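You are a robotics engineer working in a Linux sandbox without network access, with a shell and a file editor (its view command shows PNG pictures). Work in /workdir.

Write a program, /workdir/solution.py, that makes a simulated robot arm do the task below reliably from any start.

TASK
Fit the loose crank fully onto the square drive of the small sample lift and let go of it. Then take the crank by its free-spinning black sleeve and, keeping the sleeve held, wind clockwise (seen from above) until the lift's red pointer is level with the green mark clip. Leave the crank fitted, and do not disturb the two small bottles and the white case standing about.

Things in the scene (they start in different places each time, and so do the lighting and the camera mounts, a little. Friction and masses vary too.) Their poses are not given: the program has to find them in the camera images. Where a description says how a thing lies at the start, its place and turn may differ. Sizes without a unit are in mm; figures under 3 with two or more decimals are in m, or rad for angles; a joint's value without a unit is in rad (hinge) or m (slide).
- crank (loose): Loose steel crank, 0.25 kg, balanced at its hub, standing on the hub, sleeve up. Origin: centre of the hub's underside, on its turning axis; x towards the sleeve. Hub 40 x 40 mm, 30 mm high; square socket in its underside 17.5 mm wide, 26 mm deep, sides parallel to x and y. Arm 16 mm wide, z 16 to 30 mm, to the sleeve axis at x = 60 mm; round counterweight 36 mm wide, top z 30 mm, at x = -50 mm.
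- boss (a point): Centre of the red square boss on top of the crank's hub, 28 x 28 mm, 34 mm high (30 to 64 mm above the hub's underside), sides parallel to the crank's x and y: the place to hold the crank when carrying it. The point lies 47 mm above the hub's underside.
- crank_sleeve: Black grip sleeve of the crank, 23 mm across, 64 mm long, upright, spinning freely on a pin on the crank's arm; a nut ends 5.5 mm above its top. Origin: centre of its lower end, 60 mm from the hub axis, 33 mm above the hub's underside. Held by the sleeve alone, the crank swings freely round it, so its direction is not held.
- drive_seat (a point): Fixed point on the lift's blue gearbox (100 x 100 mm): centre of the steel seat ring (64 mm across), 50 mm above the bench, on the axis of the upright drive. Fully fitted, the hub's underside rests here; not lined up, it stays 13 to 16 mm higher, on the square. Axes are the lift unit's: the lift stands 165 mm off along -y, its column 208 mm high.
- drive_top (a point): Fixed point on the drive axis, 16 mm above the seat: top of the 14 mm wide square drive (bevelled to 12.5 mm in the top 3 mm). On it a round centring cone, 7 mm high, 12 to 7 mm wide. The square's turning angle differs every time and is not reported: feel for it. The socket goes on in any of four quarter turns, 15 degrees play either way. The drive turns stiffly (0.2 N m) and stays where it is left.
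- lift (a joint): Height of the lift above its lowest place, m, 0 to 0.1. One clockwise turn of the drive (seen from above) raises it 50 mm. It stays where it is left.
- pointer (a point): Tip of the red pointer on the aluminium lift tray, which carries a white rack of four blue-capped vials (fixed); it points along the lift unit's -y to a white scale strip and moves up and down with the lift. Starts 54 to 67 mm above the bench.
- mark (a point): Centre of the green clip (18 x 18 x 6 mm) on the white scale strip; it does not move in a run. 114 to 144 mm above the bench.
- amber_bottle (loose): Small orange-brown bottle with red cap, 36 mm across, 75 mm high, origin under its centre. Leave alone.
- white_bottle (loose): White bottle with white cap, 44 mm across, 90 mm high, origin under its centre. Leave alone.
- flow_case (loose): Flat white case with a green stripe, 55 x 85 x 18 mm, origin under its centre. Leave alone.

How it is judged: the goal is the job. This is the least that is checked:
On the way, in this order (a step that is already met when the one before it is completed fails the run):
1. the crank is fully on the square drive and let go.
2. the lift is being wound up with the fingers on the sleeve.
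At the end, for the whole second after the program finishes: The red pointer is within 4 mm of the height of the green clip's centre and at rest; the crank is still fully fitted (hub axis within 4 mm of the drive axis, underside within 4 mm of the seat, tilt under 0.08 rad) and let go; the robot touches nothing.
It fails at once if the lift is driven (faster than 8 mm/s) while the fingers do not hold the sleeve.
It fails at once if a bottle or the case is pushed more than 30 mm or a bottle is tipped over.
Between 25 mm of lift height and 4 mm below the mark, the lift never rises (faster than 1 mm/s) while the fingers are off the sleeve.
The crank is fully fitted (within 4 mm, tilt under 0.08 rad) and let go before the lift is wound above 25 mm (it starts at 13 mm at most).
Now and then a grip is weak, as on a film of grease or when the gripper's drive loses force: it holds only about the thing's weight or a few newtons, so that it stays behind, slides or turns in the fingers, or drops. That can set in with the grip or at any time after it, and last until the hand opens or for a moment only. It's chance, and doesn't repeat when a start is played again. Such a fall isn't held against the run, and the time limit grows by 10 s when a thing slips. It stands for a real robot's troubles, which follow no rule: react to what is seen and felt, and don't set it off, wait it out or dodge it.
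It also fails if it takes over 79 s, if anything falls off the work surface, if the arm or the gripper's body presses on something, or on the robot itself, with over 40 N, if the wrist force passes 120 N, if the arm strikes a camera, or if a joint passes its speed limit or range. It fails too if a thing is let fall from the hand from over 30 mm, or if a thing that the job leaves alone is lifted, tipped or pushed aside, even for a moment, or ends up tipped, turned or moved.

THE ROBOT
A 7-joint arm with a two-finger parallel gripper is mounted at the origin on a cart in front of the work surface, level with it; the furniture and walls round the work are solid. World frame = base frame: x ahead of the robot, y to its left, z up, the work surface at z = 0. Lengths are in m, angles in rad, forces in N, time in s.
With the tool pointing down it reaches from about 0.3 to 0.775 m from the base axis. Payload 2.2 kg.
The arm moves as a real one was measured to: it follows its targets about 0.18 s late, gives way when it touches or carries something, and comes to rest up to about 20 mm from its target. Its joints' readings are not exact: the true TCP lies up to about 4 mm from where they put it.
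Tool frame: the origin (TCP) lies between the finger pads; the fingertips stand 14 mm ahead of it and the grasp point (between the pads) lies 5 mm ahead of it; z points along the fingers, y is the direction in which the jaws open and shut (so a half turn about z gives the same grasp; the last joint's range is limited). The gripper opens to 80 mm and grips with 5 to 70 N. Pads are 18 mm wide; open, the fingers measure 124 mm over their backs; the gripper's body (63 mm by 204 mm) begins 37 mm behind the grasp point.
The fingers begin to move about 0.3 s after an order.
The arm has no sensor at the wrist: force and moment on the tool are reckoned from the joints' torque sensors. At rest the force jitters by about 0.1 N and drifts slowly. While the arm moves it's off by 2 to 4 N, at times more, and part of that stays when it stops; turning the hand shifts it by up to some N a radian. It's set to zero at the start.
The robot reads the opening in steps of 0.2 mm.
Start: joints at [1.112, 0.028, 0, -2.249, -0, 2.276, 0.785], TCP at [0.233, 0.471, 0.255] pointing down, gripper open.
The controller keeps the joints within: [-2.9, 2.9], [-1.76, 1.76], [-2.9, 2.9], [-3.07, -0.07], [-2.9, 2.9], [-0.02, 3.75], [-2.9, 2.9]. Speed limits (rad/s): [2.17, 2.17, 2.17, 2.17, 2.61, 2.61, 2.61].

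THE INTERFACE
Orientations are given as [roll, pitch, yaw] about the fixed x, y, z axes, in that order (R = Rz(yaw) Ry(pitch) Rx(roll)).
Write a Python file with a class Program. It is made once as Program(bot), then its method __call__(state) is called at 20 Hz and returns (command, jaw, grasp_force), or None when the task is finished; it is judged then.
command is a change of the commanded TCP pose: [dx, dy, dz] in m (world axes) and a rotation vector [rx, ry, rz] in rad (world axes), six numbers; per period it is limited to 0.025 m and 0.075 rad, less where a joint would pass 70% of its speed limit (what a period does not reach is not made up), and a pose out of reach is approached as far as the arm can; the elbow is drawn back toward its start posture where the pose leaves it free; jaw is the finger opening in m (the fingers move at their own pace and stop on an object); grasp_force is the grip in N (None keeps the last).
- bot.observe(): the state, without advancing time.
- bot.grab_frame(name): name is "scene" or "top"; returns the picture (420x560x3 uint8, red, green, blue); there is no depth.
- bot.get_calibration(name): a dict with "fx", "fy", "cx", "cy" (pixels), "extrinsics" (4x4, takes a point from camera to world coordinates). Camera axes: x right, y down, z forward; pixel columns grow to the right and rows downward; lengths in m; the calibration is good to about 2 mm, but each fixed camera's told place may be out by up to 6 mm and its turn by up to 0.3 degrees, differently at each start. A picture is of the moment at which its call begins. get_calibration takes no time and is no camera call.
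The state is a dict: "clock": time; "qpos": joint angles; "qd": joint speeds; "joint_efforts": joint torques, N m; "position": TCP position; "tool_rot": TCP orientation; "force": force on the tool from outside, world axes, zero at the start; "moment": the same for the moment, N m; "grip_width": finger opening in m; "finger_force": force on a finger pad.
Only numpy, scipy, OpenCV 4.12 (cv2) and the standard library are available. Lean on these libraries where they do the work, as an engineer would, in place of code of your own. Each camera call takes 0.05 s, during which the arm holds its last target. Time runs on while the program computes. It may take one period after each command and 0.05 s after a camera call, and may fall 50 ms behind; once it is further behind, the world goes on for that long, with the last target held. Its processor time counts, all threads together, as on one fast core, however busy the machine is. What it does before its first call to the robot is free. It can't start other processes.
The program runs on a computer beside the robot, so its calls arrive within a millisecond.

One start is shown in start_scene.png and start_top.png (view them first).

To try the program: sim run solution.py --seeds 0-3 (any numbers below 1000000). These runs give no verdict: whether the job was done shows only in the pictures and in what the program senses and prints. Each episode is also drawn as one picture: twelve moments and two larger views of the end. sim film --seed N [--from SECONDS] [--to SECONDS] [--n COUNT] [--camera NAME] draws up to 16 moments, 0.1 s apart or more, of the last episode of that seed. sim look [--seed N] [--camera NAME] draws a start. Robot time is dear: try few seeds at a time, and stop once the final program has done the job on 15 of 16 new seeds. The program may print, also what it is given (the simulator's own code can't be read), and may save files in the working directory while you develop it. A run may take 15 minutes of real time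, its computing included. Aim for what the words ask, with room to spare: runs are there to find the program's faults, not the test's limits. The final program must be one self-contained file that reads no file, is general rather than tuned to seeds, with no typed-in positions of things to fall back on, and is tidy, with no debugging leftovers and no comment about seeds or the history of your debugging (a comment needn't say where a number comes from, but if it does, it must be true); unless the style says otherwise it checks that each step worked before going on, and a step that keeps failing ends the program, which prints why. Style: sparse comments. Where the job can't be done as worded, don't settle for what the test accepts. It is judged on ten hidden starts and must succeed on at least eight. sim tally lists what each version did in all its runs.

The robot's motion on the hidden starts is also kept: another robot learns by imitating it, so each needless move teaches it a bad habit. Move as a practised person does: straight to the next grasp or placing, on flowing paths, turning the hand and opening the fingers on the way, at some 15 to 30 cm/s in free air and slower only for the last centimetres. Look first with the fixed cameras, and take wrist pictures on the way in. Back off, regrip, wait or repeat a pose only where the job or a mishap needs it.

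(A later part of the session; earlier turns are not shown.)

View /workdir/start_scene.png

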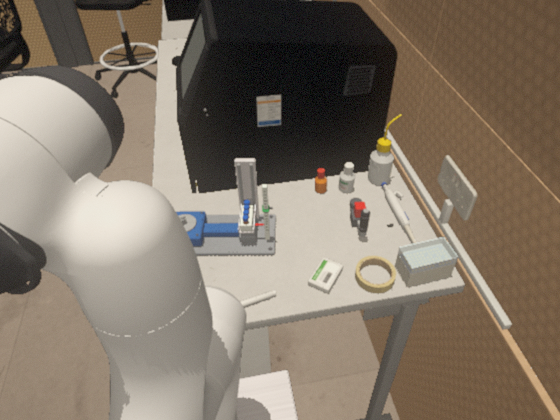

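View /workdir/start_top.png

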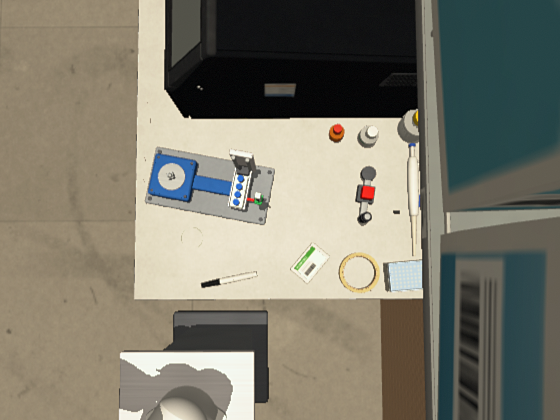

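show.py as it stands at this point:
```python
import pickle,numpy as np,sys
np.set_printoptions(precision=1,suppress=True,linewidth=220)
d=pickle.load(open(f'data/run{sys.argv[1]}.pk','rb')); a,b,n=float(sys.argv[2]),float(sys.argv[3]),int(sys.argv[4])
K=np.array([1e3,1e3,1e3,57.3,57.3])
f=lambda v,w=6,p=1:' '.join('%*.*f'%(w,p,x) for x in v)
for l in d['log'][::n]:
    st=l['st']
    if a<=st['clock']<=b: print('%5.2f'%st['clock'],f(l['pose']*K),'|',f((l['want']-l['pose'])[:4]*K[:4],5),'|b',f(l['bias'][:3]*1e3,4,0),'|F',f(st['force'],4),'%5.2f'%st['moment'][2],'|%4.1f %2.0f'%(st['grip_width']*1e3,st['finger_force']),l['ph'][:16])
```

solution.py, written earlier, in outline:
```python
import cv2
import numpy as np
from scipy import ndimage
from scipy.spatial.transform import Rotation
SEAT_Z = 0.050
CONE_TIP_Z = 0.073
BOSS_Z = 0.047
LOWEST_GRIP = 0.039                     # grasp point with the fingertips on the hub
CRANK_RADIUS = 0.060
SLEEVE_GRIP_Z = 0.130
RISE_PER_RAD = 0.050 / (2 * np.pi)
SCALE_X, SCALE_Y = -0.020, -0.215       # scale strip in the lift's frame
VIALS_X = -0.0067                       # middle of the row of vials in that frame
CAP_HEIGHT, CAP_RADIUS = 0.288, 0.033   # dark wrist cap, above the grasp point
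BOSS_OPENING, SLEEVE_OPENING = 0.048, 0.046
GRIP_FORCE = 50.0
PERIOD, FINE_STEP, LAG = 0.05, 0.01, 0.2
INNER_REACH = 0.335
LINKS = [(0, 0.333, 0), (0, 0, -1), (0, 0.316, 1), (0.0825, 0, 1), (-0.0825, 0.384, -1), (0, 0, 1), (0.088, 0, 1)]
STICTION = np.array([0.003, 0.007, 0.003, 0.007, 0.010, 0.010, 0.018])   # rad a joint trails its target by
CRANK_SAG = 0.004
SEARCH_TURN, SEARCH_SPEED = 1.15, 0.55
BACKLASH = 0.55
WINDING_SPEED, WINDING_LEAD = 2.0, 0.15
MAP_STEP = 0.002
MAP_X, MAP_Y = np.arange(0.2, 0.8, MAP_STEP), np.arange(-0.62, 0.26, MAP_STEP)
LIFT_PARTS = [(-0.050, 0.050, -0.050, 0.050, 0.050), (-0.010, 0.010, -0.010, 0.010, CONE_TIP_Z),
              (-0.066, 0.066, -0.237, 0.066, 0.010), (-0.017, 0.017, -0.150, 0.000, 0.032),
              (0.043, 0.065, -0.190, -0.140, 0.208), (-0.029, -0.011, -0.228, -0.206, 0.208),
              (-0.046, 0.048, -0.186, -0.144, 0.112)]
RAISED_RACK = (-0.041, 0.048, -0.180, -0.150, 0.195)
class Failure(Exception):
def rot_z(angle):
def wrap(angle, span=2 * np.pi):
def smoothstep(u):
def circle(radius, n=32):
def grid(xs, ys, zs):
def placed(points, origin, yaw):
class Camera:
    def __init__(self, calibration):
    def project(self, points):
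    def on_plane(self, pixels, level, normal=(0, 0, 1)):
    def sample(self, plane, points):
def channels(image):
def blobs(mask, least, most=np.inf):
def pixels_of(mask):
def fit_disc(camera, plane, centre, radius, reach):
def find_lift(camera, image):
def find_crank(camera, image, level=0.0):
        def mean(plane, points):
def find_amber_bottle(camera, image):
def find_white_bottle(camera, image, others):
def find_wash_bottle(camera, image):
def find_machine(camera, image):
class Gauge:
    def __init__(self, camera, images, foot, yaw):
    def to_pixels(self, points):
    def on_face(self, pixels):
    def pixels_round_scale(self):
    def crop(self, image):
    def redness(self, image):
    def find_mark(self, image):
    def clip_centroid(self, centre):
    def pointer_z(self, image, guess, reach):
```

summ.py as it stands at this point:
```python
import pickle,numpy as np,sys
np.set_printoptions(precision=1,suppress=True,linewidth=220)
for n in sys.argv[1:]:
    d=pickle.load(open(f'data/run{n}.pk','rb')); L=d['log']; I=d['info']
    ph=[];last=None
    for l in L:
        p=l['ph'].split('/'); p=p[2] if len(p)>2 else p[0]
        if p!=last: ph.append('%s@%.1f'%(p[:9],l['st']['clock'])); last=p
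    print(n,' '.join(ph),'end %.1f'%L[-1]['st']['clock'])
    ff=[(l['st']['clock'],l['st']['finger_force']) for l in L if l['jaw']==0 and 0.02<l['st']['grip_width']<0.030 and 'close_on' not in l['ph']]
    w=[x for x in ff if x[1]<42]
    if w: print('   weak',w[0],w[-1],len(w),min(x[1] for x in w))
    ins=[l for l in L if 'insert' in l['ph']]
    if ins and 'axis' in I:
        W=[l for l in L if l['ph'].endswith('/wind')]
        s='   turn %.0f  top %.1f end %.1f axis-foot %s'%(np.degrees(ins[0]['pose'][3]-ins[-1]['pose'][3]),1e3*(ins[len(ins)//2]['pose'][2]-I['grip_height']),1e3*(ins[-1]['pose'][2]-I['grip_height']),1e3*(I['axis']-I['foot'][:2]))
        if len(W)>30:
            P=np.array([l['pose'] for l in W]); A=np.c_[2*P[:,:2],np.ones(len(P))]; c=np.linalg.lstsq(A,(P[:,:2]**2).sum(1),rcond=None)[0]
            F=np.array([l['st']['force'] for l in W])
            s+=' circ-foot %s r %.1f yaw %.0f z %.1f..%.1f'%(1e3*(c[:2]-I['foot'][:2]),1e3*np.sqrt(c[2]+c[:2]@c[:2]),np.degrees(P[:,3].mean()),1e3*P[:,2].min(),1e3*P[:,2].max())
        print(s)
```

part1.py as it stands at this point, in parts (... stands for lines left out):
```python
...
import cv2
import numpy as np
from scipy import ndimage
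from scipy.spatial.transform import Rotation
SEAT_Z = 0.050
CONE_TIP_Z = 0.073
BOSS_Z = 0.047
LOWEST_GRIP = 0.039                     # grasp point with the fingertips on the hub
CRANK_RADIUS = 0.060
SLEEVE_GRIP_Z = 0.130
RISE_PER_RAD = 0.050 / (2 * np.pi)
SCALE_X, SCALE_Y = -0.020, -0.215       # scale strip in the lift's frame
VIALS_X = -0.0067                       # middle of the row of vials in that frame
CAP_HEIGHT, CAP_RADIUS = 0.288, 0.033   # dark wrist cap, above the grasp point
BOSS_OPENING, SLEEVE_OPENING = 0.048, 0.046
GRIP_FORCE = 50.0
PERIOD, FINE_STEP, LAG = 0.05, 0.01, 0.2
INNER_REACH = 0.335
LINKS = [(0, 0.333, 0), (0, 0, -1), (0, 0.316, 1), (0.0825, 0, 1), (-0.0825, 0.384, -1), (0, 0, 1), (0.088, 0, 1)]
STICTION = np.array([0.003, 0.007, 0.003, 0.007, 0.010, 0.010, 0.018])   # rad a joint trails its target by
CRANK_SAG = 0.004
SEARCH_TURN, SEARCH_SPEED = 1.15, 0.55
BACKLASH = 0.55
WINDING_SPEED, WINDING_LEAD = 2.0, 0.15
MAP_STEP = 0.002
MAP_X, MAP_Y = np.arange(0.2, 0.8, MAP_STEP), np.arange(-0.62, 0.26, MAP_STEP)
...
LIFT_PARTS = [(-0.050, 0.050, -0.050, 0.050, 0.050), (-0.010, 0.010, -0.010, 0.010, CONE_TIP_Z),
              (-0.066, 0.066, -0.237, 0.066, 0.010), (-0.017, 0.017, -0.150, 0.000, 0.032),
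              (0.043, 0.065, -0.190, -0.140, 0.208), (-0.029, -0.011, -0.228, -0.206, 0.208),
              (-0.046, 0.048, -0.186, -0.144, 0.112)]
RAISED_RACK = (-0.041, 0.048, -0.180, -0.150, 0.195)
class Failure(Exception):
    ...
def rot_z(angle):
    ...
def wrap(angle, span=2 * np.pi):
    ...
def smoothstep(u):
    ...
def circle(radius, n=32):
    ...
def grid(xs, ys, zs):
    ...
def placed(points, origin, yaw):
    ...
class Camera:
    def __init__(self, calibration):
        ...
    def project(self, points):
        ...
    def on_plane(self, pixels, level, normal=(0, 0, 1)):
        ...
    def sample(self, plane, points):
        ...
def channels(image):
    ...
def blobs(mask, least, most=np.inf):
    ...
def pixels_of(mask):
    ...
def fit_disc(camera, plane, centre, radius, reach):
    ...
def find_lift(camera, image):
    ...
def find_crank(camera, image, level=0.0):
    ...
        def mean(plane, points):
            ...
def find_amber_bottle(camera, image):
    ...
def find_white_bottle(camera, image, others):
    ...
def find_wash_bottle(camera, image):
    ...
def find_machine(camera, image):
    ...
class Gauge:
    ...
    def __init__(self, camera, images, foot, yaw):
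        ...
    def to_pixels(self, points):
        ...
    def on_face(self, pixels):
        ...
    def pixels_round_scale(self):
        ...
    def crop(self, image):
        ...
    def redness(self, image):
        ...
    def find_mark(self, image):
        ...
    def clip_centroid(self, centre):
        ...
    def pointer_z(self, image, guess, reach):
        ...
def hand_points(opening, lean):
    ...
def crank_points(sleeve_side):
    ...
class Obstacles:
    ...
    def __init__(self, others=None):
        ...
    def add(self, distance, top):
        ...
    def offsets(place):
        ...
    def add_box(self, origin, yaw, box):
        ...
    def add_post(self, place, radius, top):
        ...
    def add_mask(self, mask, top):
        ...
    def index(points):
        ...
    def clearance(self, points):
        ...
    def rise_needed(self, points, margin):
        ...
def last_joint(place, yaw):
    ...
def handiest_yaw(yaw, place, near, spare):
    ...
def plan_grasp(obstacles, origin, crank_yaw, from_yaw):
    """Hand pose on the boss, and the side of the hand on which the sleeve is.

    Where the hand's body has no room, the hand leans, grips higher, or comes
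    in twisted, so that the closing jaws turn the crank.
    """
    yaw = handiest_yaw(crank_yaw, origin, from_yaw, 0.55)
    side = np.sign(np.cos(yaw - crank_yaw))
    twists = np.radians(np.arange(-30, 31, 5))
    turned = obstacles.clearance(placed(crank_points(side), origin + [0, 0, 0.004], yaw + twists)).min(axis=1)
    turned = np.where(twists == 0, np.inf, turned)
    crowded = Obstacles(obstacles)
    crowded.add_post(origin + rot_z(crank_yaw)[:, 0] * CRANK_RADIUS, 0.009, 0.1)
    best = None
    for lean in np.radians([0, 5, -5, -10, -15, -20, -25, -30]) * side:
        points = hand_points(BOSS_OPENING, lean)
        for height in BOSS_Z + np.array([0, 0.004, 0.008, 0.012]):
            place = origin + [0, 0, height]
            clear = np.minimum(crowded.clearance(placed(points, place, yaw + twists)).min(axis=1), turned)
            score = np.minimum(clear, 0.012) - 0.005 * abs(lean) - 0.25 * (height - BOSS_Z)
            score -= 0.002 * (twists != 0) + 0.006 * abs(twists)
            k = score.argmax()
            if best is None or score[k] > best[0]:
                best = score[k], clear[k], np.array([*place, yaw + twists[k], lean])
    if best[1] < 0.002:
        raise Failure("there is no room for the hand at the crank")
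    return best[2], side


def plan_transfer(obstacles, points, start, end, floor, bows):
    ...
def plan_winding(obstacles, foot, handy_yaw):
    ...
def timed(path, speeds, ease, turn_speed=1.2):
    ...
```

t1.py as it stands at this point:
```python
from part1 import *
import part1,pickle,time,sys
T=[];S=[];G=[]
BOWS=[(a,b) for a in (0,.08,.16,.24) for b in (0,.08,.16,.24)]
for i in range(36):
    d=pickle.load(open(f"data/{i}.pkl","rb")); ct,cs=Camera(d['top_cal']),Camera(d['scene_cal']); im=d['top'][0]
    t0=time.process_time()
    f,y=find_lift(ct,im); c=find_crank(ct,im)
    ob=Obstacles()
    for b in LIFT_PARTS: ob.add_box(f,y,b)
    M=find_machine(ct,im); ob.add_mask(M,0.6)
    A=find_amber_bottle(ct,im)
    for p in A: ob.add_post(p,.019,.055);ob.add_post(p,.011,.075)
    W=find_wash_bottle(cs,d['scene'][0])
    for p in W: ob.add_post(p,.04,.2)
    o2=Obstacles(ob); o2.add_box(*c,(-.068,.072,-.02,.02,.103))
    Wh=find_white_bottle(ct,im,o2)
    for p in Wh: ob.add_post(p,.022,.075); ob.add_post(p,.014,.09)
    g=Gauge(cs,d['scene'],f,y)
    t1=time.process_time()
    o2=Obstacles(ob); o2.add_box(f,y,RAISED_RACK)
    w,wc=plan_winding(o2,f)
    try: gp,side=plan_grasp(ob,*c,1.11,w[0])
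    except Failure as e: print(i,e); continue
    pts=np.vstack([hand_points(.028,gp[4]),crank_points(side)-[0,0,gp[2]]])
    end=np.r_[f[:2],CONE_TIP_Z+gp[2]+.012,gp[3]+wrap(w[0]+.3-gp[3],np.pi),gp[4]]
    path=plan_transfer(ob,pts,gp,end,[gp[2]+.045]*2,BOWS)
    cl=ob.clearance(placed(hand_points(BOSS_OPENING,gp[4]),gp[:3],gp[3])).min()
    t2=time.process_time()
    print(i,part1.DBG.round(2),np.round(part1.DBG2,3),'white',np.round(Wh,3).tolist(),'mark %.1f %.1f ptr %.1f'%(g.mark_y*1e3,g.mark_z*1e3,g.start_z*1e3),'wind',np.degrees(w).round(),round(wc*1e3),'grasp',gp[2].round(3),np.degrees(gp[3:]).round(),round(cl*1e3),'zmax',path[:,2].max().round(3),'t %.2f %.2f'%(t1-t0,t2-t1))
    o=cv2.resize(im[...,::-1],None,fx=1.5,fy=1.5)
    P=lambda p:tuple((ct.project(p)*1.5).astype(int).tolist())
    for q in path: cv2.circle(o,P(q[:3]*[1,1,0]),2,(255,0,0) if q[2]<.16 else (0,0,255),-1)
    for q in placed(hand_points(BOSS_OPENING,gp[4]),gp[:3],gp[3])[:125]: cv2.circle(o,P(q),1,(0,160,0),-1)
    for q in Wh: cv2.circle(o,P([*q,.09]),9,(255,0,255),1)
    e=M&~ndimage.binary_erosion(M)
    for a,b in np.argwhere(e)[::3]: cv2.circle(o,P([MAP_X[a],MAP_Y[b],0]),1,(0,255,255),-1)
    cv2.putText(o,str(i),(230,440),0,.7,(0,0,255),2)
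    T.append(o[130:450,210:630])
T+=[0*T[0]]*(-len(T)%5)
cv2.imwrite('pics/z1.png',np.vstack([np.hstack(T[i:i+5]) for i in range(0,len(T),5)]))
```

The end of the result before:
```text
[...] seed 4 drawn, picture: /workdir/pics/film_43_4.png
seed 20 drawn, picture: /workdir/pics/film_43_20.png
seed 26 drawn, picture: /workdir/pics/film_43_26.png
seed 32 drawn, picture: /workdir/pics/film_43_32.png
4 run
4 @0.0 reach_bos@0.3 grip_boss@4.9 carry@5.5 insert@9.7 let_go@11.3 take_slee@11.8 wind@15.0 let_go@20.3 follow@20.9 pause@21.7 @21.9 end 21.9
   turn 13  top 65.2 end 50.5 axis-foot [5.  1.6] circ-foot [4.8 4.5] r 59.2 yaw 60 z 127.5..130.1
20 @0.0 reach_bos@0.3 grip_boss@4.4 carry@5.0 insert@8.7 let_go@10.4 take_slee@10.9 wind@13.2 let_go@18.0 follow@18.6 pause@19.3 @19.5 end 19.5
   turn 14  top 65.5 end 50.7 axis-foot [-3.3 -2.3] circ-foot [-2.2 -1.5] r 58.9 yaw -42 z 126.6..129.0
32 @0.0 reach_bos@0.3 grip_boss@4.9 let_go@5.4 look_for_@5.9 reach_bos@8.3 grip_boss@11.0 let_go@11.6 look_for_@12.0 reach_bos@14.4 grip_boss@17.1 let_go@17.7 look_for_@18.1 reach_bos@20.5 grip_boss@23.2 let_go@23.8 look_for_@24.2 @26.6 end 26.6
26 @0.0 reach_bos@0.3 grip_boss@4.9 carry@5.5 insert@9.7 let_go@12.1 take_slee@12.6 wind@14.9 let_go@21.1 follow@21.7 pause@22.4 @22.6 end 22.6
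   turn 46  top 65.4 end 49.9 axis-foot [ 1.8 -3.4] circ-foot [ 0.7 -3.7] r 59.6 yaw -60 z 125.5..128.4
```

```bash
cd /workdir; python3 show.py 32 4.6 6 1;python3 show.py 32 11 12 2; python3 show.py 26 4.8 5.8 1; python3 show.py 4 9.3 15.5 3; python3 - <<'E'
import pickle,numpy as np
np.set_printoptions(precision=2,suppress=True,linewidth=220)
L=pickle.load(open('data/run4.pk','rb'))['log']
for l in L:
    if abs(l['st']['qd']).max()>1.2: print(l['st']['clock'],l['st']['qpos'],l['st']['qd'],l['ph'])
E
```

View /workdir/pics/film_43_32.png

```text
 4.61  455.2 -252.0   52.8  -43.3    4.8 |   1.7  -0.4  -5.5   0.1 |b    4   -4   -2 |F -4.1  1.6  1.0 -0.42 |47.9  0 persist/fit_cran
 4.66  455.4 -252.1   50.1  -43.3    4.8 |   1.4  -0.3  -3.1   0.2 |b    4   -4   -2 |F -4.1  2.0  0.4 -0.38 |47.9  0 persist/fit_cran
 4.71  455.7 -252.2   48.0  -43.3    4.9 |   1.2  -0.2  -1.0   0.2 |b    4   -4   -2 |F -3.6  1.8  0.8 -0.33 |47.9  0 persist/fit_cran
 4.76  455.7 -252.1   46.5  -43.4    5.0 |   1.2  -0.3   0.5   0.2 |b    4   -4   -1 |F -3.3  2.5  0.8 -0.28 |47.9  0 persist/fit_cran
 4.81  455.8 -252.0   45.4  -43.4    5.1 |   1.1  -0.5   1.6   0.3 |b    4   -4   -1 |F -3.4  2.3  0.8 -0.27 |47.9  0 persist/fit_cran
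 4.86  455.9 -251.8   45.0  -43.4    5.2 |   1.0  -0.6   2.0   0.3 |b    4   -4   -1 |F -3.3  2.0  0.7 -0.29 |47.9  0 persist/fit_cran
 4.91  456.1 -251.7   45.0  -43.5    5.2 |   0.8  -0.7   2.0   0.3 |b    4   -4   -1 |F -3.4  2.2  0.8 -0.29 |47.9  0 persist/fit_cran
 4.96  456.5 -251.7   45.0  -43.5    5.2 |   0.4  -0.7   2.0   0.3 |b    4   -4   -1 |F -3.2  1.9  0.6 -0.29 |47.9  0 persist/fit_cran
 5.01  456.8 -251.7   45.0  -43.5    5.2 |   0.1  -0.7   2.0   0.4 |b    4   -4   -1 |F -3.7  2.1  1.2 -0.27 |47.9  0 persist/fit_cran
 5.06  456.7 -251.7   44.9  -43.5    5.2 |   0.2  -0.7   2.1   0.4 |b    4   -4   -1 |F -3.4  1.9  0.9 -0.27 |47.9  0 persist/fit_cran
 5.11  456.8 -251.8   44.8  -43.6    5.2 |   0.1  -0.7   2.2   0.4 |b    4   -4   -1 |F -3.5  1.8  1.0 -0.30 |47.9  0 persist/fit_cran
 5.16  456.8 -251.8   44.8  -43.5    5.2 |   0.1  -0.6   2.2   0.4 |b    4   -4   -1 |F -3.3  1.9  0.9 -0.27 |47.9  0 persist/fit_cran
 5.21  456.7 -252.0   44.7  -43.4    5.2 |   0.2  -0.5   2.3   0.3 |b    4   -4   -1 |F -3.7  1.3  1.2 -0.28 |45.9  0 persist/fit_cran
 5.26  456.6 -252.3   44.7  -43.3    5.2 |   0.3  -0.1   2.3   0.2 |b    4   -4   -1 |F -3.6  1.3  0.6 -0.26 |41.8  0 persist/fit_cran
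 5.31  456.5 -252.6   44.6  -43.2    5.2 |   0.4   0.1   2.4   0.0 |b    4   -4   -1 |F -3.4  1.7  0.6 -0.21 |37.2  0 persist/fit_cran
 5.36  456.5 -252.8   44.6  -43.1    5.1 |   0.4   0.4   2.4  -0.1 |b    4   -4   -1 |F -3.6  2.5  3.1 -0.27 |34.0 45 persist/fit_cran
 5.41  456.5 -252.9   44.6  -43.0    5.1 |   0.0   0.0   0.0   0.0 |b    4   -4   -1 |F -4.5  2.9  3.8 -0.28 |33.8 45 persist/recover_
 5.46  456.5 -252.9   44.6  -42.9    5.1 |  -0.0  -0.0   0.0  -0.0 |b    4   -4   -1 |F -4.4  2.7  3.6 -0.26 |33.8 45 persist/recover_
 5.51  456.5 -252.9   44.6  -42.9    5.1 |   0.0   0.0   0.0  -0.0 |b    4   -4   -1 |F -5.0  2.9  5.1 -0.27 |33.8 45 persist/recover_
 5.56  456.6 -253.0   44.6  -42.9    5.1 |  -0.1   0.1   0.0  -0.1 |b    4   -4   -1 |F -4.9  3.1  5.8 -0.27 |33.8 45 persist/recover_
 5.61  456.7 -253.1   44.6  -42.9    5.1 |  -0.2   0.3  -0.0  -0.1 |b    4   -4   -1 |F -4.8  3.3  5.6 -0.32 |33.8 45 persist/recover_
 5.66  456.7 -253.2   44.6  -42.9    5.1 |  -0.2   0.3  -0.0  -0.1 |b    4   -4   -1 |F -4.7  3.5  5.5 -0.31 |33.8 45 persist/recover_
 5.71  456.7 -253.2   44.6  -42.8    5.1 |  -0.2   0.3  -0.0  -0.1 |b    4   -4   -1 |F -4.4  3.4  5.1 -0.30 |33.8 45 persist/recover_
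 5.76  456.7 -253.1   44.5  -42.8    5.1 |  -0.2   0.3   0.0  -0.2 |b    4   -4   -1 |F -3.6  2.4  0.1 -0.26 |36.1  0 persist/recover_
 5.81  456.7 -253.0   44.4  -42.7    5.1 |  -0.2   0.1   0.2  -0.3 |b    4   -4   -1 |F -3.4  2.0  0.3 -0.28 |40.0  0 persist/recover_
 5.86  456.7 -253.0   44.3  -42.7    5.1 |  -0.2   0.1   0.3  -0.3 |b    4   -4   -1 |F -3.3  2.1  0.2 -0.29 |44.5  0 persist/recover_
 5.91  456.7 -253.0   44.2  -42.7    5.1 |  -0.2   0.1   0.7  -0.3 |b    4   -4   -1 |F -3.3  2.0  0.3 -0.30 |46.8  0 persist/recover_
 5.96  456.7 -253.0   44.2  -42.8    5.1 |  -0.2   0.1   2.0  -0.2 |b    4   -4   -1 |F -3.3  1.9  0.3 -0.29 |47.7  0 persist/recover_
11.01  458.9 -249.8   45.2  -51.1   -0.1 |   2.2  -0.1   1.8   0.1 |b    4   -4   -1 |F -1.8  1.6  0.0 -0.16 |47.9  0 persist/fit_cran
11.11  459.4 -249.7   44.9  -51.1   -0.0 |   1.8  -0.2   2.1   0.1 |b    4   -4   -1 |F -2.1  2.0  0.3 -0.19 |47.9  0 persist/fit_cran
11.21  459.9 -249.8   45.1  -51.1   -0.0 |   1.3  -0.2   1.9   0.1 |b    4   -4   -1 |F -2.2  1.3  0.3 -0.22 |47.9  0 persist/fit_cran
11.31  459.9 -249.8   45.1  -51.2   -0.0 |   1.3  -0.2   1.9   0.1 |b    4   -4   -1 |F -2.2  1.4  0.4 -0.20 |47.9  0 persist/fit_cran
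11.41  459.8 -249.9   45.0  -51.2   -0.0 |   1.4  -0.0   2.0   0.2 |b    4   -4   -1 |F -2.4  1.4  0.4 -0.22 |41.8  0 persist/fit_cran
11.51  459.6 -250.2   45.0  -51.2    0.0 |   1.6   0.3   2.0   0.2 |b    4   -4   -1 |F -2.5  1.9  1.0 -0.23 |35.9 50 persist/fit_cran
11.61  459.6 -250.2   45.0  -51.2    0.0 |   0.0   0.0   0.0   0.0 |b    4   -4   -1 |F -2.8  1.7  1.6 -0.22 |35.9 50 persist/recover_
11.71  459.5 -250.3   45.0  -51.2    0.0 |   0.0   0.1   0.0   0.0 |b    4   -4   -1 |F -2.3  2.6  2.7 -0.21 |35.9 50 persist/recover_
11.81  459.6 -250.3   45.0  -51.3    0.1 |   0.0   0.1   0.0   0.1 |b    4   -4   -1 |F -2.7  2.3  3.4 -0.21 |35.9 50 persist/recover_
11.91  459.6 -250.3   45.0  -51.3    0.1 |  -0.0   0.0   0.0   0.1 |b    4   -4   -1 |F -2.2  1.8  0.1 -0.21 |37.9  0 persist/recover_
 4.81  468.0 -278.1   45.9  -19.7    0.2 |   1.2  -0.5   1.1   0.1 |b    4   -4   -1 |F -0.3  2.2  0.3 -0.47 |47.9  0 persist/fit_cran
 4.86  468.1 -278.0   45.0  -19.7    0.2 |   1.1  -0.6   2.0   0.2 |b    4   -4   -1 |F  0.0  2.4  0.6 -0.50 |47.9  0 persist/fit_cran
 4.91  468.3 -277.9   44.7  -19.8    0.2 |   1.0  -0.6   2.3   0.2 |b    4   -4   -1 |F -0.4  2.5  0.5 -0.52 |47.9  0 persist/fit_cran
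 4.96  468.6 -278.0   44.8  -19.8    0.2 |   0.6  -0.6   2.2   0.3 |b    4   -4   -1 |F -0.1  2.1  0.6 -0.44 |47.9  0 persist/fit_cran
 5.01  469.1 -278.1   44.9  -19.8    0.1 |   0.1  -0.5   2.1   0.3 |b    4   -4   -1 |F  0.1  2.1  0.3 -0.43 |47.9  0 persist/fit_cran
 5.06  469.4 -278.1   45.0  -19.8    0.1 |  -0.2  -0.5   2.0   0.3 |b    4   -4   -1 |F  0.1  2.2  0.1 -0.48 |47.9  0 persist/fit_cran
 5.11  469.5 -278.0   45.0  -19.9    0.1 |  -0.3  -0.6   2.0   0.3 |b    4   -4   -1 |F -0.2  2.3  0.1 -0.46 |47.9  0 persist/fit_cran
 5.16  469.5 -278.0   44.9  -19.8    0.1 |  -0.2  -0.6   2.1   0.2 |b    4   -4   -1 |F  0.0  2.3  0.1 -0.47 |47.9  0 persist/fit_cran
 5.21  469.4 -278.0   44.8  -19.7    0.1 |  -0.2  -0.6   2.2   0.1 |b    4   -4   -1 |F  0.1  2.4  0.0 -0.47 |47.9  0 persist/fit_cran
 5.26  469.4 -278.0   44.7  -19.5    0.1 |  -0.1  -0.5   2.3  -0.0 |b    4   -4   -1 |F  0.2  2.3  0.1 -0.45 |45.9  0 persist/fit_cran
 5.31  469.3 -278.1   44.6  -19.4    0.1 |  -0.1  -0.4   2.4  -0.1 |b    4   -4   -1 |F  0.2  2.2 -0.2 -0.42 |41.8  0 persist/fit_cran
 5.36  469.3 -278.3   44.6  -19.3    0.1 |  -0.0  -0.3   2.4  -0.2 |b    4   -4   -1 |F  0.3  2.0 -0.4 -0.48 |37.2  0 persist/fit_cran
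 5.41  469.2 -278.7   44.6  -19.3    0.1 |   0.0   0.1   2.4  -0.3 |b    4   -4   -1 |F -0.2  2.2 -0.6 -0.50 |32.2  0 persist/fit_cran
 5.46  469.1 -279.0   44.6  -19.3    0.1 |   0.1   0.4   2.4  -0.3 |b    4   -4   -1 |F -0.4  3.1  0.6 -0.52 |29.3 46 persist/fit_cran
 5.51  469.2 -279.1   44.5  -19.3    0.0 |   0.1   0.5   2.5  -0.3 |b    4   -4   -1 |F -0.8  3.5  2.9 -0.54 |29.3 46 persist/fit_cran
 5.56  469.3 -279.1   44.5  -19.3    0.0 |  -0.0   0.6   2.6  -0.2 |b    4   -4   -1 |F -0.9  3.4  2.9 -0.58 |29.3 46 persist/fit_cran
 5.61  469.3 -279.2   44.6  -19.4    0.0 |  -0.1   0.6   3.1  -0.1 |b    4   -4   -0 |F -0.5  3.3  0.9 -0.58 |29.3 46 persist/fit_cran
 5.66  469.4 -279.2   44.6  -19.4    0.0 |  -0.1   0.6   4.3  -0.1 |b    4   -4    0 |F  0.2  3.1 -0.9 -0.61 |29.3 46 persist/fit_cran
 5.71  469.4 -279.2   44.6  -19.5    0.1 |  -0.1   0.6   6.7  -0.1 |b    4   -4    0 |F  0.0  2.7 -1.0 -0.59 |29.3 46 persist/fit_cran
 5.76  469.4 -279.1   44.6  -19.5    0.1 |  -0.2   0.5  10.5  -0.1 |b    4   -4    1 |F  0.0  2.7 -1.6 -0.56 |29.3 46 persist/fit_cran
 9.47  483.9   29.8  119.7   42.8  -24.6 |   1.8  -1.0   0.3  -0.0 |b    8   -0    2 |F -0.4  0.9 -2.9  0.04 |27.7 50 persist/fit_cran
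 9.62  485.3   30.2  120.6   42.8  -24.7 |   0.5  -1.4  -0.6  -0.0 |b    8   -1    2 |F -0.3  0.7 -3.4  0.02 |27.7 50 persist/fit_cran
 9.78  485.4   29.1  120.6   42.8  -24.8 |   0.3  -0.4  -8.2   0.0 |b    8   -1    2 |F  0.3  1.2 -3.8  0.05 |27.7 50 persist/fit_cran
 9.93  485.1   28.1  118.8   42.7  -25.0 |   0.7   0.6 -13.0   0.1 |b    8   -1    2 |F  0.7  1.8 -2.7  0.07 |27.7 50 persist/fit_cran
10.07  485.1   27.8  113.5   42.8  -25.1 |   0.6   0.9 -13.0   0.0 |b    8   -1    2 |F -1.3  2.1  5.0  0.21 |27.7 50 persist/fit_cran
10.22  486.7   28.9  110.1   42.9  -25.3 |  -0.9  -0.1 -13.0  -0.1 |b    8   -1    2 |F  1.8  3.2 -2.3  0.09 |27.7 50 persist/fit_cran
10.38  488.1   30.7  106.7   42.8  -25.3 |  -2.3  -2.0 -13.0   0.1 |b    8   -1    2 |F -1.1  1.4  1.5  0.07 |27.7 50 persist/fit_cran
10.53  488.6   30.5  106.0   42.8  -25.6 |  -2.8  -1.7 -13.0  -3.1 |b    8   -1    2 |F -1.9  1.9  4.0  0.13 |27.7 50 persist/fit_cran
10.68  488.5   30.2  105.8   40.9  -25.9 |  -2.7  -1.5 -13.0  -6.0 |b    8   -1    2 |F -1.6  2.5  4.4  0.20 |27.7 50 persist/fit_cran
10.82  489.2   30.9  103.4   37.2  -26.1 |  -3.4  -2.1 -13.0  -7.0 |b    8   -1    2 |F -0.7  3.1  1.6  0.14 |27.7 50 persist/fit_cran
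10.97  489.6   30.7   98.8   32.7  -26.0 |  -3.8  -2.0 -13.0  -2.5 |b    8   -1    2 |F  2.2  5.5 -2.5  0.10 |27.7 50 persist/fit_cran
11.12  489.8   30.8   93.5   30.5  -25.7 |  -4.0  -2.0 -13.0  -0.3 |b    8   -1    2 |F  2.0  4.6 -2.3  0.07 |27.7 50 persist/fit_cran
11.28  490.9   30.3   91.5   30.2  -26.0 |  -5.1  -1.6 -13.0   0.0 |b    8   -1    2 |F -1.1  5.1  3.8  0.22 |27.7 50 persist/fit_cran
11.43  490.7   30.2   91.6   30.1  -26.2 |   0.0   0.1  -0.1   0.0 |b    8   -1    2 |F -1.6  5.0  3.4  0.21 |27.7 50 let_go/until
11.57  491.8   30.3   91.7   30.6  -26.0 |  -1.0   0.0  -0.2  -0.4 |b    8   -1    2 |F -1.7  4.5 -0.9  0.21 |27.7 50 let_go/until
11.72  492.1   30.1   91.8   30.7  -25.9 |  -1.4   0.2  -0.3  -0.6 |b    8   -1    2 |F -0.3  4.1 -0.1  0.15 |33.8  0 let_go/until
11.88  492.2   29.2   91.8   30.7  -25.9 |  -1.5   1.1   0.1  -0.6 |b    8   -1    2 |F -0.2  4.5 -0.6  0.18 |46.3  0 persist/wind_to_
12.03  493.1   29.1   92.1   30.6  -25.8 |  -2.4   1.3   9.7  -0.4 |b    7   -0    1 |F -0.2  4.6 -1.0  0.19 |47.9  0 persist/wind_to_
12.18  496.3   29.8   93.7   30.3  -25.4 |  -5.2   0.7  31.7   0.0 |b    7   -0    1 |F -0.4  4.8 -2.7  0.20 |46.8  0 persist/wind_to_
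12.32  502.7   29.6  103.9   30.5  -24.8 |  -5.9   4.1  45.0   3.1 |b    6   -0    2 |F  0.8  4.2 -2.5  0.17 |46.1  0 persist/wind_to_
12.47  509.1   31.9  126.6   32.0  -24.1 |  -0.3   8.8  41.4   8.5 |b    6    0    3 |F  1.1  3.3 -3.2  0.12 |46.1  0 persist/wind_to_
12.62  512.4   37.7  147.9   35.2  -22.2 |   9.6  10.8  26.9  12.9 |b    5    0    4 |F -0.3  3.4 -1.3  0.12 |46.1  0 persist/wind_to_
12.78  512.4   43.6  159.4   40.5  -18.0 |  22.9  12.5  15.0  15.2 |b    5    0    4 |F  0.1 -0.0 -0.9  0.02 |46.1  0 persist/wind_to_
12.93  517.6   51.3  166.0   47.8  -12.0 |  24.5   8.8   0.9  11.9 |b    6    0    5 |F -1.1  1.0 -0.4 -0.00 |46.1  0 persist/wind_to_
13.07  528.4   57.9  166.7   53.5   -7.2 |  14.2   2.6 -14.2   6.5 |b    8    1    6 |F  0.2  2.4  1.2  0.03 |46.1  0 persist/wind_to_
13.22  536.1   60.4  153.5   55.9   -5.1 |   6.6   0.1 -15.5   4.2 |b    9    1    7 |F  1.6  2.2  2.7  0.07 |46.1  0 persist/wind_to_
13.38  536.2   59.3  134.4   56.2   -3.7 |   6.4   1.2  -3.8   3.8 |b   10    1    8 |F  2.2  2.8  2.6  0.13 |46.1  0 persist/wind_to_
13.53  536.7   58.3  121.1   56.4   -3.1 |   5.9   2.2   8.9   3.6 |b   12    1   11 |F  1.0  2.1  0.6  0.08 |46.1  0 persist/wind_to_
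13.68  539.6   58.1  119.2   57.0   -2.8 |   3.0   2.3  10.8   3.0 |b   14    2   15 |F  0.4  3.1 -0.1  0.07 |46.1  0 persist/wind_to_
13.82  546.6   58.6  124.8   57.8   -2.9 |  -4.0   1.8   5.2   2.2 |b   13    3   18 |F  1.7  1.9 -1.3  0.10 |46.1  0 persist/wind_to_
13.97  549.3   58.9  128.0   58.4   -2.5 |  -6.6   1.5   2.0   1.6 |b   11    4   19 |F  1.9  2.1 -1.5  0.11 |46.1  0 persist/wind_to_
14.12  547.8   59.0  128.7   58.9   -2.0 |  -5.1   1.4   1.3   1.1 |b    9    4   20 |F  2.7  1.7 -0.8  0.16 |46.1  0 persist/wind_to_
14.28  545.8   59.7  128.5   59.2   -1.5 |  -3.2   0.8   1.5   0.8 |b    7    5   20 |F  3.3  2.2 -0.7  0.20 |46.1  0 persist/wind_to_
14.43  544.3   60.4  128.1   59.4   -1.1 |  -1.6   0.0   1.9   0.6 |b    7    5   20 |F  3.6  2.0 -0.3  0.22 |46.1  0 persist/wind_to_
14.57  543.9   61.1  128.0   59.5   -1.0 |  -1.2  -0.7   2.0   0.5 |b    7    5   20 |F  3.5  1.9 -0.2  0.20 |46.1  0 persist/wind_to_
14.72  543.8   61.8  128.0   59.6   -1.0 |  -1.1  -1.4   2.0   0.4 |b    7    5   20 |F  3.5  1.8 -0.1  0.20 |43.8  0 persist/wind_to_
14.88  543.7   62.4  128.0   59.6   -1.1 |  -1.1  -1.9   2.0   0.4 |b    7    5   20 |F  3.4  1.6 -0.0  0.20 |30.2  0 persist/wind_to_
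15.03  543.7   62.6  128.0   59.7   -1.1 |  -0.8  -2.5   0.0   0.4 |b    7    5   20 |F  3.5  1.1  0.2  0.20 |22.0 50 persist/wind_to_
15.18  543.7   62.4  128.0   59.7   -1.1 |   1.1  -5.9   0.0   0.3 |b    7    5   20 |F  3.8  1.7  0.4  0.20 |22.0 50 persist/wind_to_
15.32  543.6   60.4  127.9   60.0   -0.7 |   4.2 -11.4   0.1  -0.0 |b    7    5   20 |F  3.8  2.9  1.6  0.20 |22.0 50 persist/wind_to_
15.47  544.1   54.6  128.2   59.7   -0.5 |   6.3 -17.5  -0.2   0.3 |b    7    5   20 |F  3.9  4.5 -0.3  0.16 |22.0 50 persist/wind_to_
3.075 [ 0.56 -0.22 -0.93 -2.59  0.37  2.77 -0.26] [ 0.39  0.65 -0.71  0.62  1.35 -0.3  -1.28] persist/fit_crank/reach_boss/follow
3.125 [ 0.58 -0.19 -0.96 -2.56  0.44  2.75 -0.32] [ 0.26  0.75 -0.6   0.68  1.51 -0.46 -1.4 ] persist/fit_crank/reach_boss/follow
3.175 [ 0.59 -0.15 -0.99 -2.52  0.52  2.72 -0.4 ] [ 0.03  0.87 -0.4   0.74  1.61 -0.61 -1.47] persist/fit_crank/reach_boss/follow
3.225 [ 0.59 -0.1  -1.   -2.48  0.6   2.69 -0.47] [-0.16  0.97 -0.23  0.8   1.6  -0.68 -1.45] persist/fit_crank/reach_boss/follow
3.275 [ 0.57 -0.05 -1.01 -2.44  0.67  2.65 -0.54] [-0.43  1.04  0.03  0.84  1.47 -0.72 -1.34] persist/fit_crank/reach_boss/follow
3.325 [ 0.54  0.   -1.   -2.4   0.74  2.62 -0.6 ] [-0.64  1.08  0.22  0.85  1.29 -0.7  -1.17] persist/fit_crank/reach_boss/follow
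12.325 [ 0.03  0.28  0.14 -2.43  1.37  3.03 -0.93] [ 0.16 -0.3  -0.21 -0.18 -1.3  -0.09  1.24] persist/wind_to_mark/take_sleeve/follow
12.375 [ 0.04  0.26  0.13 -2.44  1.3   3.03 -0.87] [ 0.19 -0.39 -0.28 -0.22 -1.57 -0.19  1.43] persist/wind_to_mark/take_sleeve/follow
12.425 [ 0.05  0.24  0.11 -2.45  1.21  3.01 -0.79] [ 0.21 -0.44 -0.33 -0.24 -1.72 -0.29  1.5 ] persist/wind_to_mark/take_sleeve/follow
12.475 [ 0.06  0.22  0.1  -2.47  1.12  3.   -0.72] [ 0.21 -0.46 -0.36 -0.22 -1.79 -0.37  1.48] persist/wind_to_mark/take_sleeve/follow
12.525 [ 0.07  0.2   0.08 -2.47  1.03  2.98 -0.65] [ 0.21 -0.43 -0.38 -0.17 -1.82 -0.45  1.42] persist/wind_to_mark/take_sleeve/follow
12.575 [ 0.08  0.18  0.06 -2.48  0.94  2.95 -0.58] [ 0.2  -0.38 -0.38 -0.11 -1.83 -0.53  1.33] persist/wind_to_mark/take_sleeve/follow
12.625 [ 0.09  0.16  0.04 -2.49  0.85  2.92 -0.51] [ 0.19 -0.31 -0.38 -0.03 -1.83 -0.6   1.24] persist/wind_to_mark/take_sleeve/follow
12.675 [ 0.1   0.15  0.02 -2.49  0.76  2.89 -0.45] [ 0.18 -0.25 -0.37  0.   -1.84 -0.64  1.15] persist/wind_to_mark/take_sleeve/follow
12.725 [ 0.1   0.14  0.   -2.48  0.67  2.86 -0.4 ] [ 0.18 -0.18 -0.35  0.08 -1.84 -0.69  1.04] persist/wind_to_mark/take_sleeve/follow
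12.775 [ 0.11  0.13 -0.01 -2.48  0.58  2.82 -0.35] [ 0.19 -0.08 -0.33  0.22 -1.83 -0.76  0.93] persist/wind_to_mark/take_sleeve/follow
12.825 [ 0.12  0.13 -0.03 -2.46  0.49  2.78 -0.31] [ 0.19  0.02 -0.29  0.37 -1.77 -0.86  0.81] persist/wind_to_mark/take_sleeve/follow
12.875 [ 0.13  0.13 -0.04 -2.44  0.4   2.74 -0.27] [ 0.19  0.07 -0.24  0.46 -1.61 -0.89  0.65] persist/wind_to_mark/take_sleeve/follow
12.925 [ 0.14  0.14 -0.05 -2.42  0.33  2.69 -0.24] [ 0.19  0.15 -0.19  0.53 -1.38 -0.84  0.49] persist/wind_to_mark/take_sleeve/follow
```

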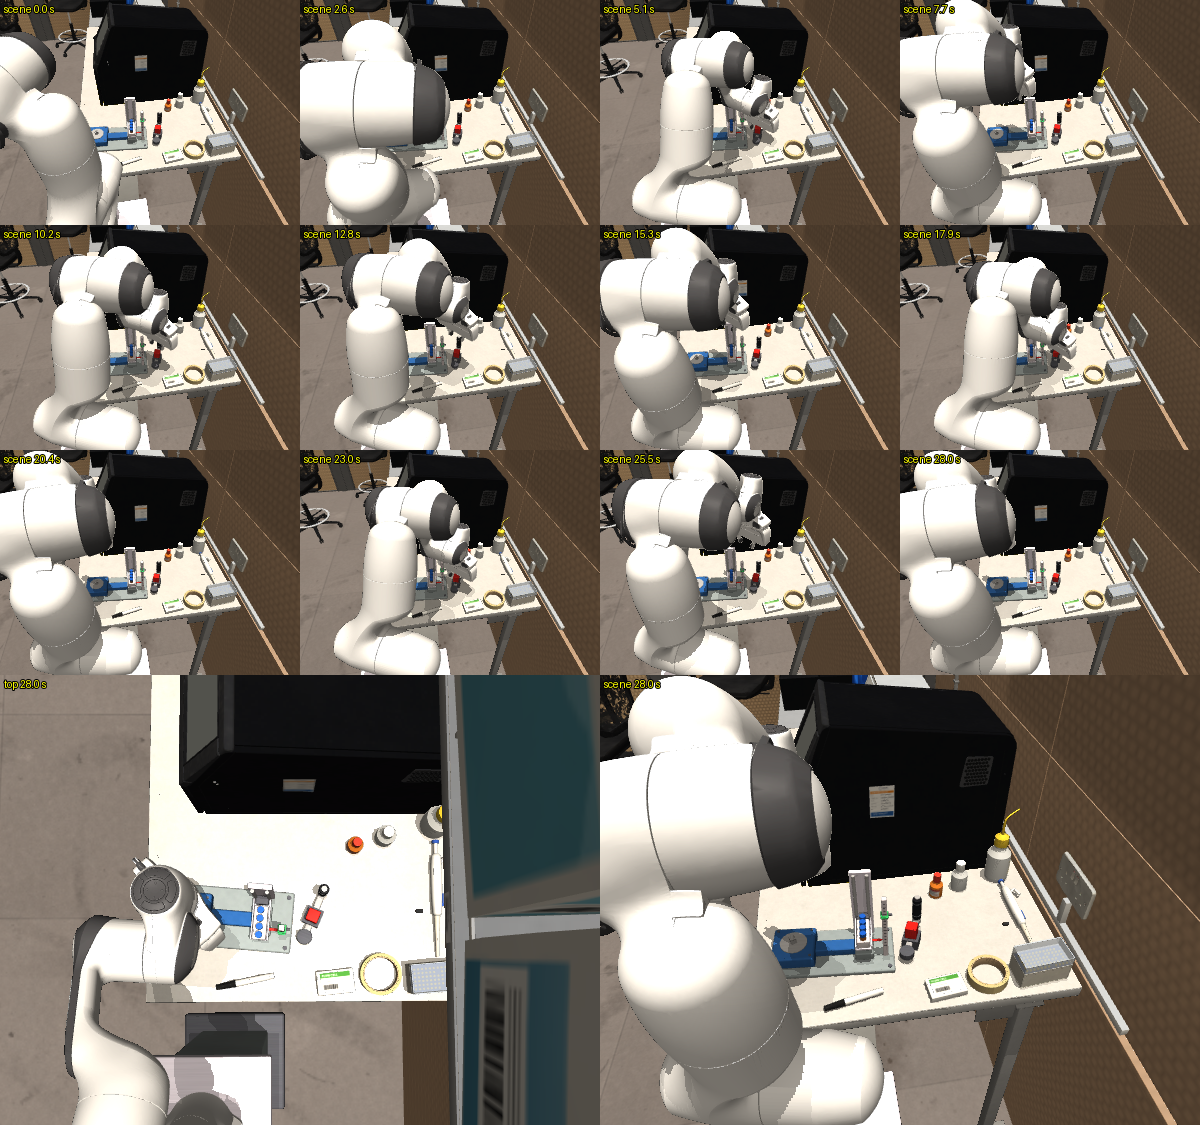

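```bash
cd /workdir; cat > cal.py <<'E'
import pickle,numpy as np,sys
from solution import *
np.set_printoptions(precision=1,suppress=True,linewidth=220)
rows=[]
for n in sys.argv[1:]:
    d=pickle.load(open(f'data/run{n}.pk','rb')); ct=Camera(d['top']); out=[]
    for st,nm,im in d['pics'][1:]:
        if nm!='top': continue
        R=Rotation.from_euler('xyz',st['tool_rot']); a6=jacobian(st['qpos'])[3:,5]
        G=st['position']+R.apply([0,0,.005])
        res=[]
        for h,off in ((0.288,0),(0.288,.004),(0.278,.004),(0.298,.004)):
            cap=G-R.apply([0,0,h])+a6*off
            seen,c=fit_disc(ct,np.log(im[...,1]+np.float32(30)),cap,CAP_RADIUS,.018); res.append((seen-cap)[:2]*1e3)
        print(n,'%.1f'%st['clock'],G*1e3,a6,*res,'%.2f'%c)
        if n=='32':
            c=find_crank(ct,im)
            if c: print('   crank',c[0]*1e3,np.degrees(c[1]))
E
python3 cal.py 1 4 20 26 32; python3 show.py 32 17.5 17.7 1;  python3 show.py 32 23.6 23.8 1
sed -i 's/^BOWS.*/BOWS=[(0,0)]/' t1.py
cat > t3.py <<'E'
import pickle,re,sys
src=open('part1.py').read().replace("return best[2], side","return best[2], best[1], best[2][3]-yaw")
import numpy as np
res={}
for name,leans in (("all","[0, 5, -5, -10, -15, -20, -25, -30]"),("15","[0, 5, -5, -10, -15]"),("none","[0]")):
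    ns={}; exec(src.replace("[0, 5, -5, -10, -15, -20, -25, -30]",leans).replace("best[1] < 0.002","False"),ns); globals().update(ns)
    for i in range(36):
        d=pickle.load(open(f"data/{i}.pkl","rb")); ct=Camera(d['top_cal']); im=d['top'][0]
        f,y=find_lift(ct,im); c=find_crank(ct,im); ob=Obstacles()
        for b in LIFT_PARTS: ob.add_box(f,y,b)
        ob.add_mask(find_machine(ct,im),0.6)
        for p in find_amber_bottle(ct,im): ob.add_post(p,.019,.055);ob.add_post(p,.011,.075)
        o2=Obstacles(ob); o2.add_box(*c,(-.068,.072,-.02,.02,.103))
        for p in find_white_bottle(ct,im,o2): ob.add_post(p,.023,.075); ob.add_post(p,.014,.09)
        g,cl,tw=plan_grasp(ob,*c,1.11)
        res.setdefault(i,[]).append('z%d lean %3.0f tw %3.0f cl %2.0f'%(g[2]*1e3,np.degrees(g[4]),np.degrees(tw),cl*1e3))
for i,r in res.items():
    if len(set(r))>1 or 'z47 lean' not in r[0]: print(i,' | '.join(r))
E
python3 t3.py
```

```text
1 3.7 [ 507.6 -353.2  228.2] [-0.7 -0.7 -0. ] [-6.4  4.8] [-3.4  7.8] [-2.6  6.4] [-4.8  9.4] 0.77
1 4.2 [ 542.7 -430.9  123.1] [-0.7 -0.7  0. ] [-7.2  6.4] [-4.2  9. ] [-2.6  7.2] [-6.  11.2] 0.54
1 8.7 [ 482.4 -121.5  150.3] [-0.2 -1.  -0. ] [-5.2  3. ] [-4.2  6.8] [-3.4  7.8] [-5.2  6. ] 0.75
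1 9.4 [519.8 -58.7 125.2] [-0.1 -1.  -0. ] [-4.8  2.6] [-4.2  6.4] [-3.   7.8] [-5.6  5.2] 0.76
1 21.8 [580.4 -41.7 205.3] [-0.1 -1.   0. ] [-5.2  2.2] [-4.8  6. ] [-3.   7.8] [-7.2  4.2] 0.75
4 3.3 [ 492.6 -219.7  238.3] [-0.8 -0.4 -0.5] [-6.4  0.4] [-3.4  2.2] [-7.8  0.4] [5.6 9.4] 0.41
4 4.0 [ 530.  -278.5  121. ] [-0.9 -0.1 -0.4] [-7.6  1.8] [-4.2  2.2] [-7.4  0.4] [-0.8  4.4] 0.47
4 8.6 [477.8  16.2 190.1] [-0.6 -0.7 -0.4] [-3.8  1.2] [-1.6  4.2] [-5.2  3.4] [1.8 5.6] 0.55
4 9.4 [486.7  27.5 119.4] [-0.8 -0.5 -0.4] [-4.4  1.2] [-1.6  3.4] [-4.4  2.2] [1.4 4.8] 0.54
4 21.9 [498.4 -26.1 197. ] [-0.1 -1.  -0. ] [-4.8 -2.6] [-4.8  1.4] [-3.4  3.4] [-5.6 -0.4] 0.75
20 3.1 [ 402.8 -185.5  153.4] [-0.4 -0.9 -0. ] [-3.  -7.2] [-1.4 -3.8] [-1.8 -3.8] [-0.8 -3.8] 0.65
20 3.5 [ 424.5 -254.7  123.6] [-0.6 -0.8 -0. ] [-3.4 -7.6] [-0.8 -4.2] [-0.8 -4.8] [-0.8 -3.8] 0.65
20 6.6 [509.1 -81.2 126.3] [-0.2 -1.  -0. ] [-2.6 -7.8] [-1.8 -3.8] [-0.8 -3. ] [-3.  -4.8] 0.66
20 7.4 [585.7 -54.7 119. ] [-0.1 -1.  -0. ] [-2.6 -7.4] [-1.8 -3.4] [ 0.  -2.2] [-3.8 -4.8] 0.71
20 19.5 [ 578.3 -116.3  196.2] [-0.2 -1.  -0. ] [-2.6 -7.2] [-1.8 -3.4] [ 0.  -2.6] [-3.8 -4.2] 0.70
26 3.2 [ 441.2 -211.6  237.9] [-0.4 -0.9 -0. ] [-8.2  3.8] [-6.4  7.2] [-6.4  8.2] [-6.8  6.8] 0.38
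26 4.0 [ 474.5 -279.4  119.4] [-0.6 -0.8  0. ] [-8.6  2.2] [-6.   5.2] [-4.8  4.8] [-7.2  5.6] 0.58
26 8.7 [416.7  -8.7 148. ] [-0. -1.  0.] [-7.6 -1.2] [-7.6  2.6] [-7.2  4.8] [-7.4  0.4] 0.49
26 9.5 [480.5  38.1 123.4] [ 0.1 -1.  -0. ] [-6.  0.] [-6.4  3.8] [-5.2  6.4] [-7.4  1.2] 0.61
26 22.6 [504.1  91.3 194.7] [ 0.2 -1.   0. ] [-5.2 -1.2] [-6.  3.] [-4.8  6.4] [-7.2 -0.4] 0.58
32 3.2 [ 428.7 -184.   237.8] [-0.4 -0.9 -0. ] [-1.8  9.4] [-0.4 13.2] [ 0.8 13.2] [-1.2 13.2] 0.47
   crank [ 457.6 -254.4    0. ] 146.58594322456807
32 3.9 [ 454.9 -259.4  119.9] [-0.6 -0.8  0. ] [-1.8  7.8] [ 0.4 11.2] [ 2.2 10.2] [-1.2 12.4] 0.70
32 8.3 [474.1  -8.8 269. ] [-0. -1. -0.] [0.  6.8] [ 0.  10.8] [ 1.2 12.8] [-1.2  8.6] 0.69
   crank [ 461.1 -250.     0. ] -21.00421185119712
32 9.4 [ 457.9 -184.1  234.1] [-0.4 -0.9 -0. ] [-0.8 10.2] [ 0.4 13.8] [ 1.2 14.2] [ 0.  12.8] 0.42
   crank [ 462.7 -252.2    0. ] 143.72115424891396
32 10.1 [ 456.6 -259.7  124.6] [-0.5 -0.9  0. ] [-1.6  7.2] [ 0.4 10.8] [ 1.2 10.4] [ 0.  11.2] 0.68
32 14.4 [474.6  -6.  267.9] [-0. -1. -0.] [0.  6.8] [ 0.  10.8] [ 1.2 12.8] [-1.2  8.6] 0.65
   crank [ 463.4 -248.2    0. ] -21.00421185119712
32 15.5 [ 459.7 -179.4  236. ] [-0.4 -0.9 -0. ] [-0.8  9.8] [ 0.8 13.4] [ 1.2 14.2] [ 0.  12.8] 0.42
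   crank [ 464.  -249.1    0. ] 142.28875976108694
32 16.2 [ 459.4 -255.8  119.4] [-0.5 -0.9  0. ] [-1.2  7.2] [ 0.8 10.8] [ 1.6 10.4] [ 0.  11.2] 0.68
32 20.5 [474.   -3.5 268. ] [-0. -1. -0.] [-0.4  6.8] [ 0.  10.8] [ 0.8 13.2] [-1.2  8.2] 0.67
   crank [ 465.6 -246.6    0. ] -22.43660633902417
32 21.6 [ 458.4 -178.4  235. ] [-0.4 -0.9 -0. ] [-1.2  9.4] [ 0.4 12.8] [ 1.8 12.8] [-0.8 12.8] 0.46
32 22.3 [ 462.6 -254.   117.9] [-0.5 -0.8 -0. ] [-1.8  7.8] [ 0.4 11.2] [2.2 9.8] [-1.2 12.4] 0.71
32 26.6 [473.1  -1.  268.9] [-0. -1. -0.] [0.  6.8] [ 0.  10.8] [ 1.2 12.8] [-1.2  8.6] 0.66
   crank [ 468.6 -244.4    0. ] -22.43660633902417
32 26.6 [472.8  -3.1 268.6] [-0. -1. -0.] [0.  6.8] [ 0.  10.8] [ 1.2 13.2] [-1.2  8.6] 0.67
   crank [ 468.6 -244.4    0. ] -22.43660633902417
17.51  462.0 -248.1   45.3  -51.1    0.1 |   1.5  -0.1   1.7   0.1 |b    4   -4   -1 |F -1.6  2.1  1.2 -0.09 |41.8  0 persist/fit_cran
17.56  461.8 -248.3   45.3  -51.1    0.1 |   1.6   0.1   1.7   0.1 |b    4   -4   -1 |F -1.3  2.4  1.0 -0.10 |37.2  7 persist/fit_cran
17.61  461.8 -248.3   45.3  -51.2    0.1 |   1.6   0.2   1.7   0.2 |b    4   -4   -1 |F -1.5  2.2  1.2 -0.11 |35.9 44 persist/fit_cran
17.66  461.9 -248.3   45.3  -51.2    0.1 |   0.0   0.0   0.0   0.0 |b    4   -4   -1 |F -1.7  1.8  1.2 -0.14 |35.6 44 persist/recover_
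23.61  464.1 -246.6   45.4  -47.6    5.1 |   1.5  -0.1   1.6   0.1 |b    4   -4   -1 |F -2.1  2.4  0.9 -0.10 |41.8  0 persist/fit_cran
23.66  464.0 -246.8   45.4  -47.6    5.1 |   1.6   0.2   1.6   0.2 |b    4   -4   -1 |F -2.4  2.6  0.6 -0.09 |37.2  0 persist/fit_cran
23.71  464.0 -246.9   45.4  -47.6    5.1 |   1.7   0.3   1.6   0.2 |b    4   -4   -1 |F -1.7  2.7  0.7 -0.12 |34.5 44 persist/fit_cran
23.76  464.0 -246.9   45.4  -47.6    5.1 |   0.0   0.0   0.0   0.0 |b    4   -4   -1 |F -2.3  2.3  0.7 -0.14 |34.5 44 persist/recover_
4 z47 lean -25 tw   0 cl 13 | z47 lean   0 tw   0 cl  9 | z47 lean   0 tw   0 cl  9
11 z51 lean   0 tw  15 cl 13 | z51 lean   0 tw  15 cl 13 | z51 lean   0 tw  15 cl 13
14 z47 lean  -5 tw  25 cl 10 | z47 lean  -5 tw  25 cl 10 | z47 lean   0 tw  30 cl 10
16 z59 lean   5 tw   0 cl  4 | z59 lean   5 tw   0 cl  4 | z55 lean   0 tw   0 cl  2
17 z55 lean  -0 tw   0 cl 12 | z55 lean  -0 tw   0 cl 12 | z55 lean  -0 tw   0 cl 12
25 z51 lean   5 tw   0 cl  7 | z51 lean   5 tw   0 cl  7 | z51 lean  -0 tw   0 cl  6
27 z51 lean  -0 tw   0 cl 13 | z51 lean  -0 tw   0 cl 13 | z51 lean  -0 tw   0 cl 13
28 z51 lean   0 tw   0 cl 13 | z51 lean   0 tw   0 cl 13 | z51 lean   0 tw   0 cl 13
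30 z47 lean -10 tw   0 cl 14 | z47 lean -10 tw   0 cl 14 | z51 lean   0 tw   0 cl 13
32 z47 lean   5 tw -25 cl  6 | z47 lean   5 tw -25 cl  6 | z47 lean   0 tw -30 cl  6
33 z51 lean   0 tw   0 cl 13 | z51 lean   0 tw   0 cl 13 | z51 lean   0 tw   0 cl 13
34 z47 lean -25 tw   0 cl 14 | z47 lean  -5 tw  10 cl 15 | z47 lean   0 tw  15 cl 15
35 z55 lean   0 tw   0 cl 12 | z55 lean   0 tw   0 cl 12 | z55 lean   0 tw   0 cl 12
```

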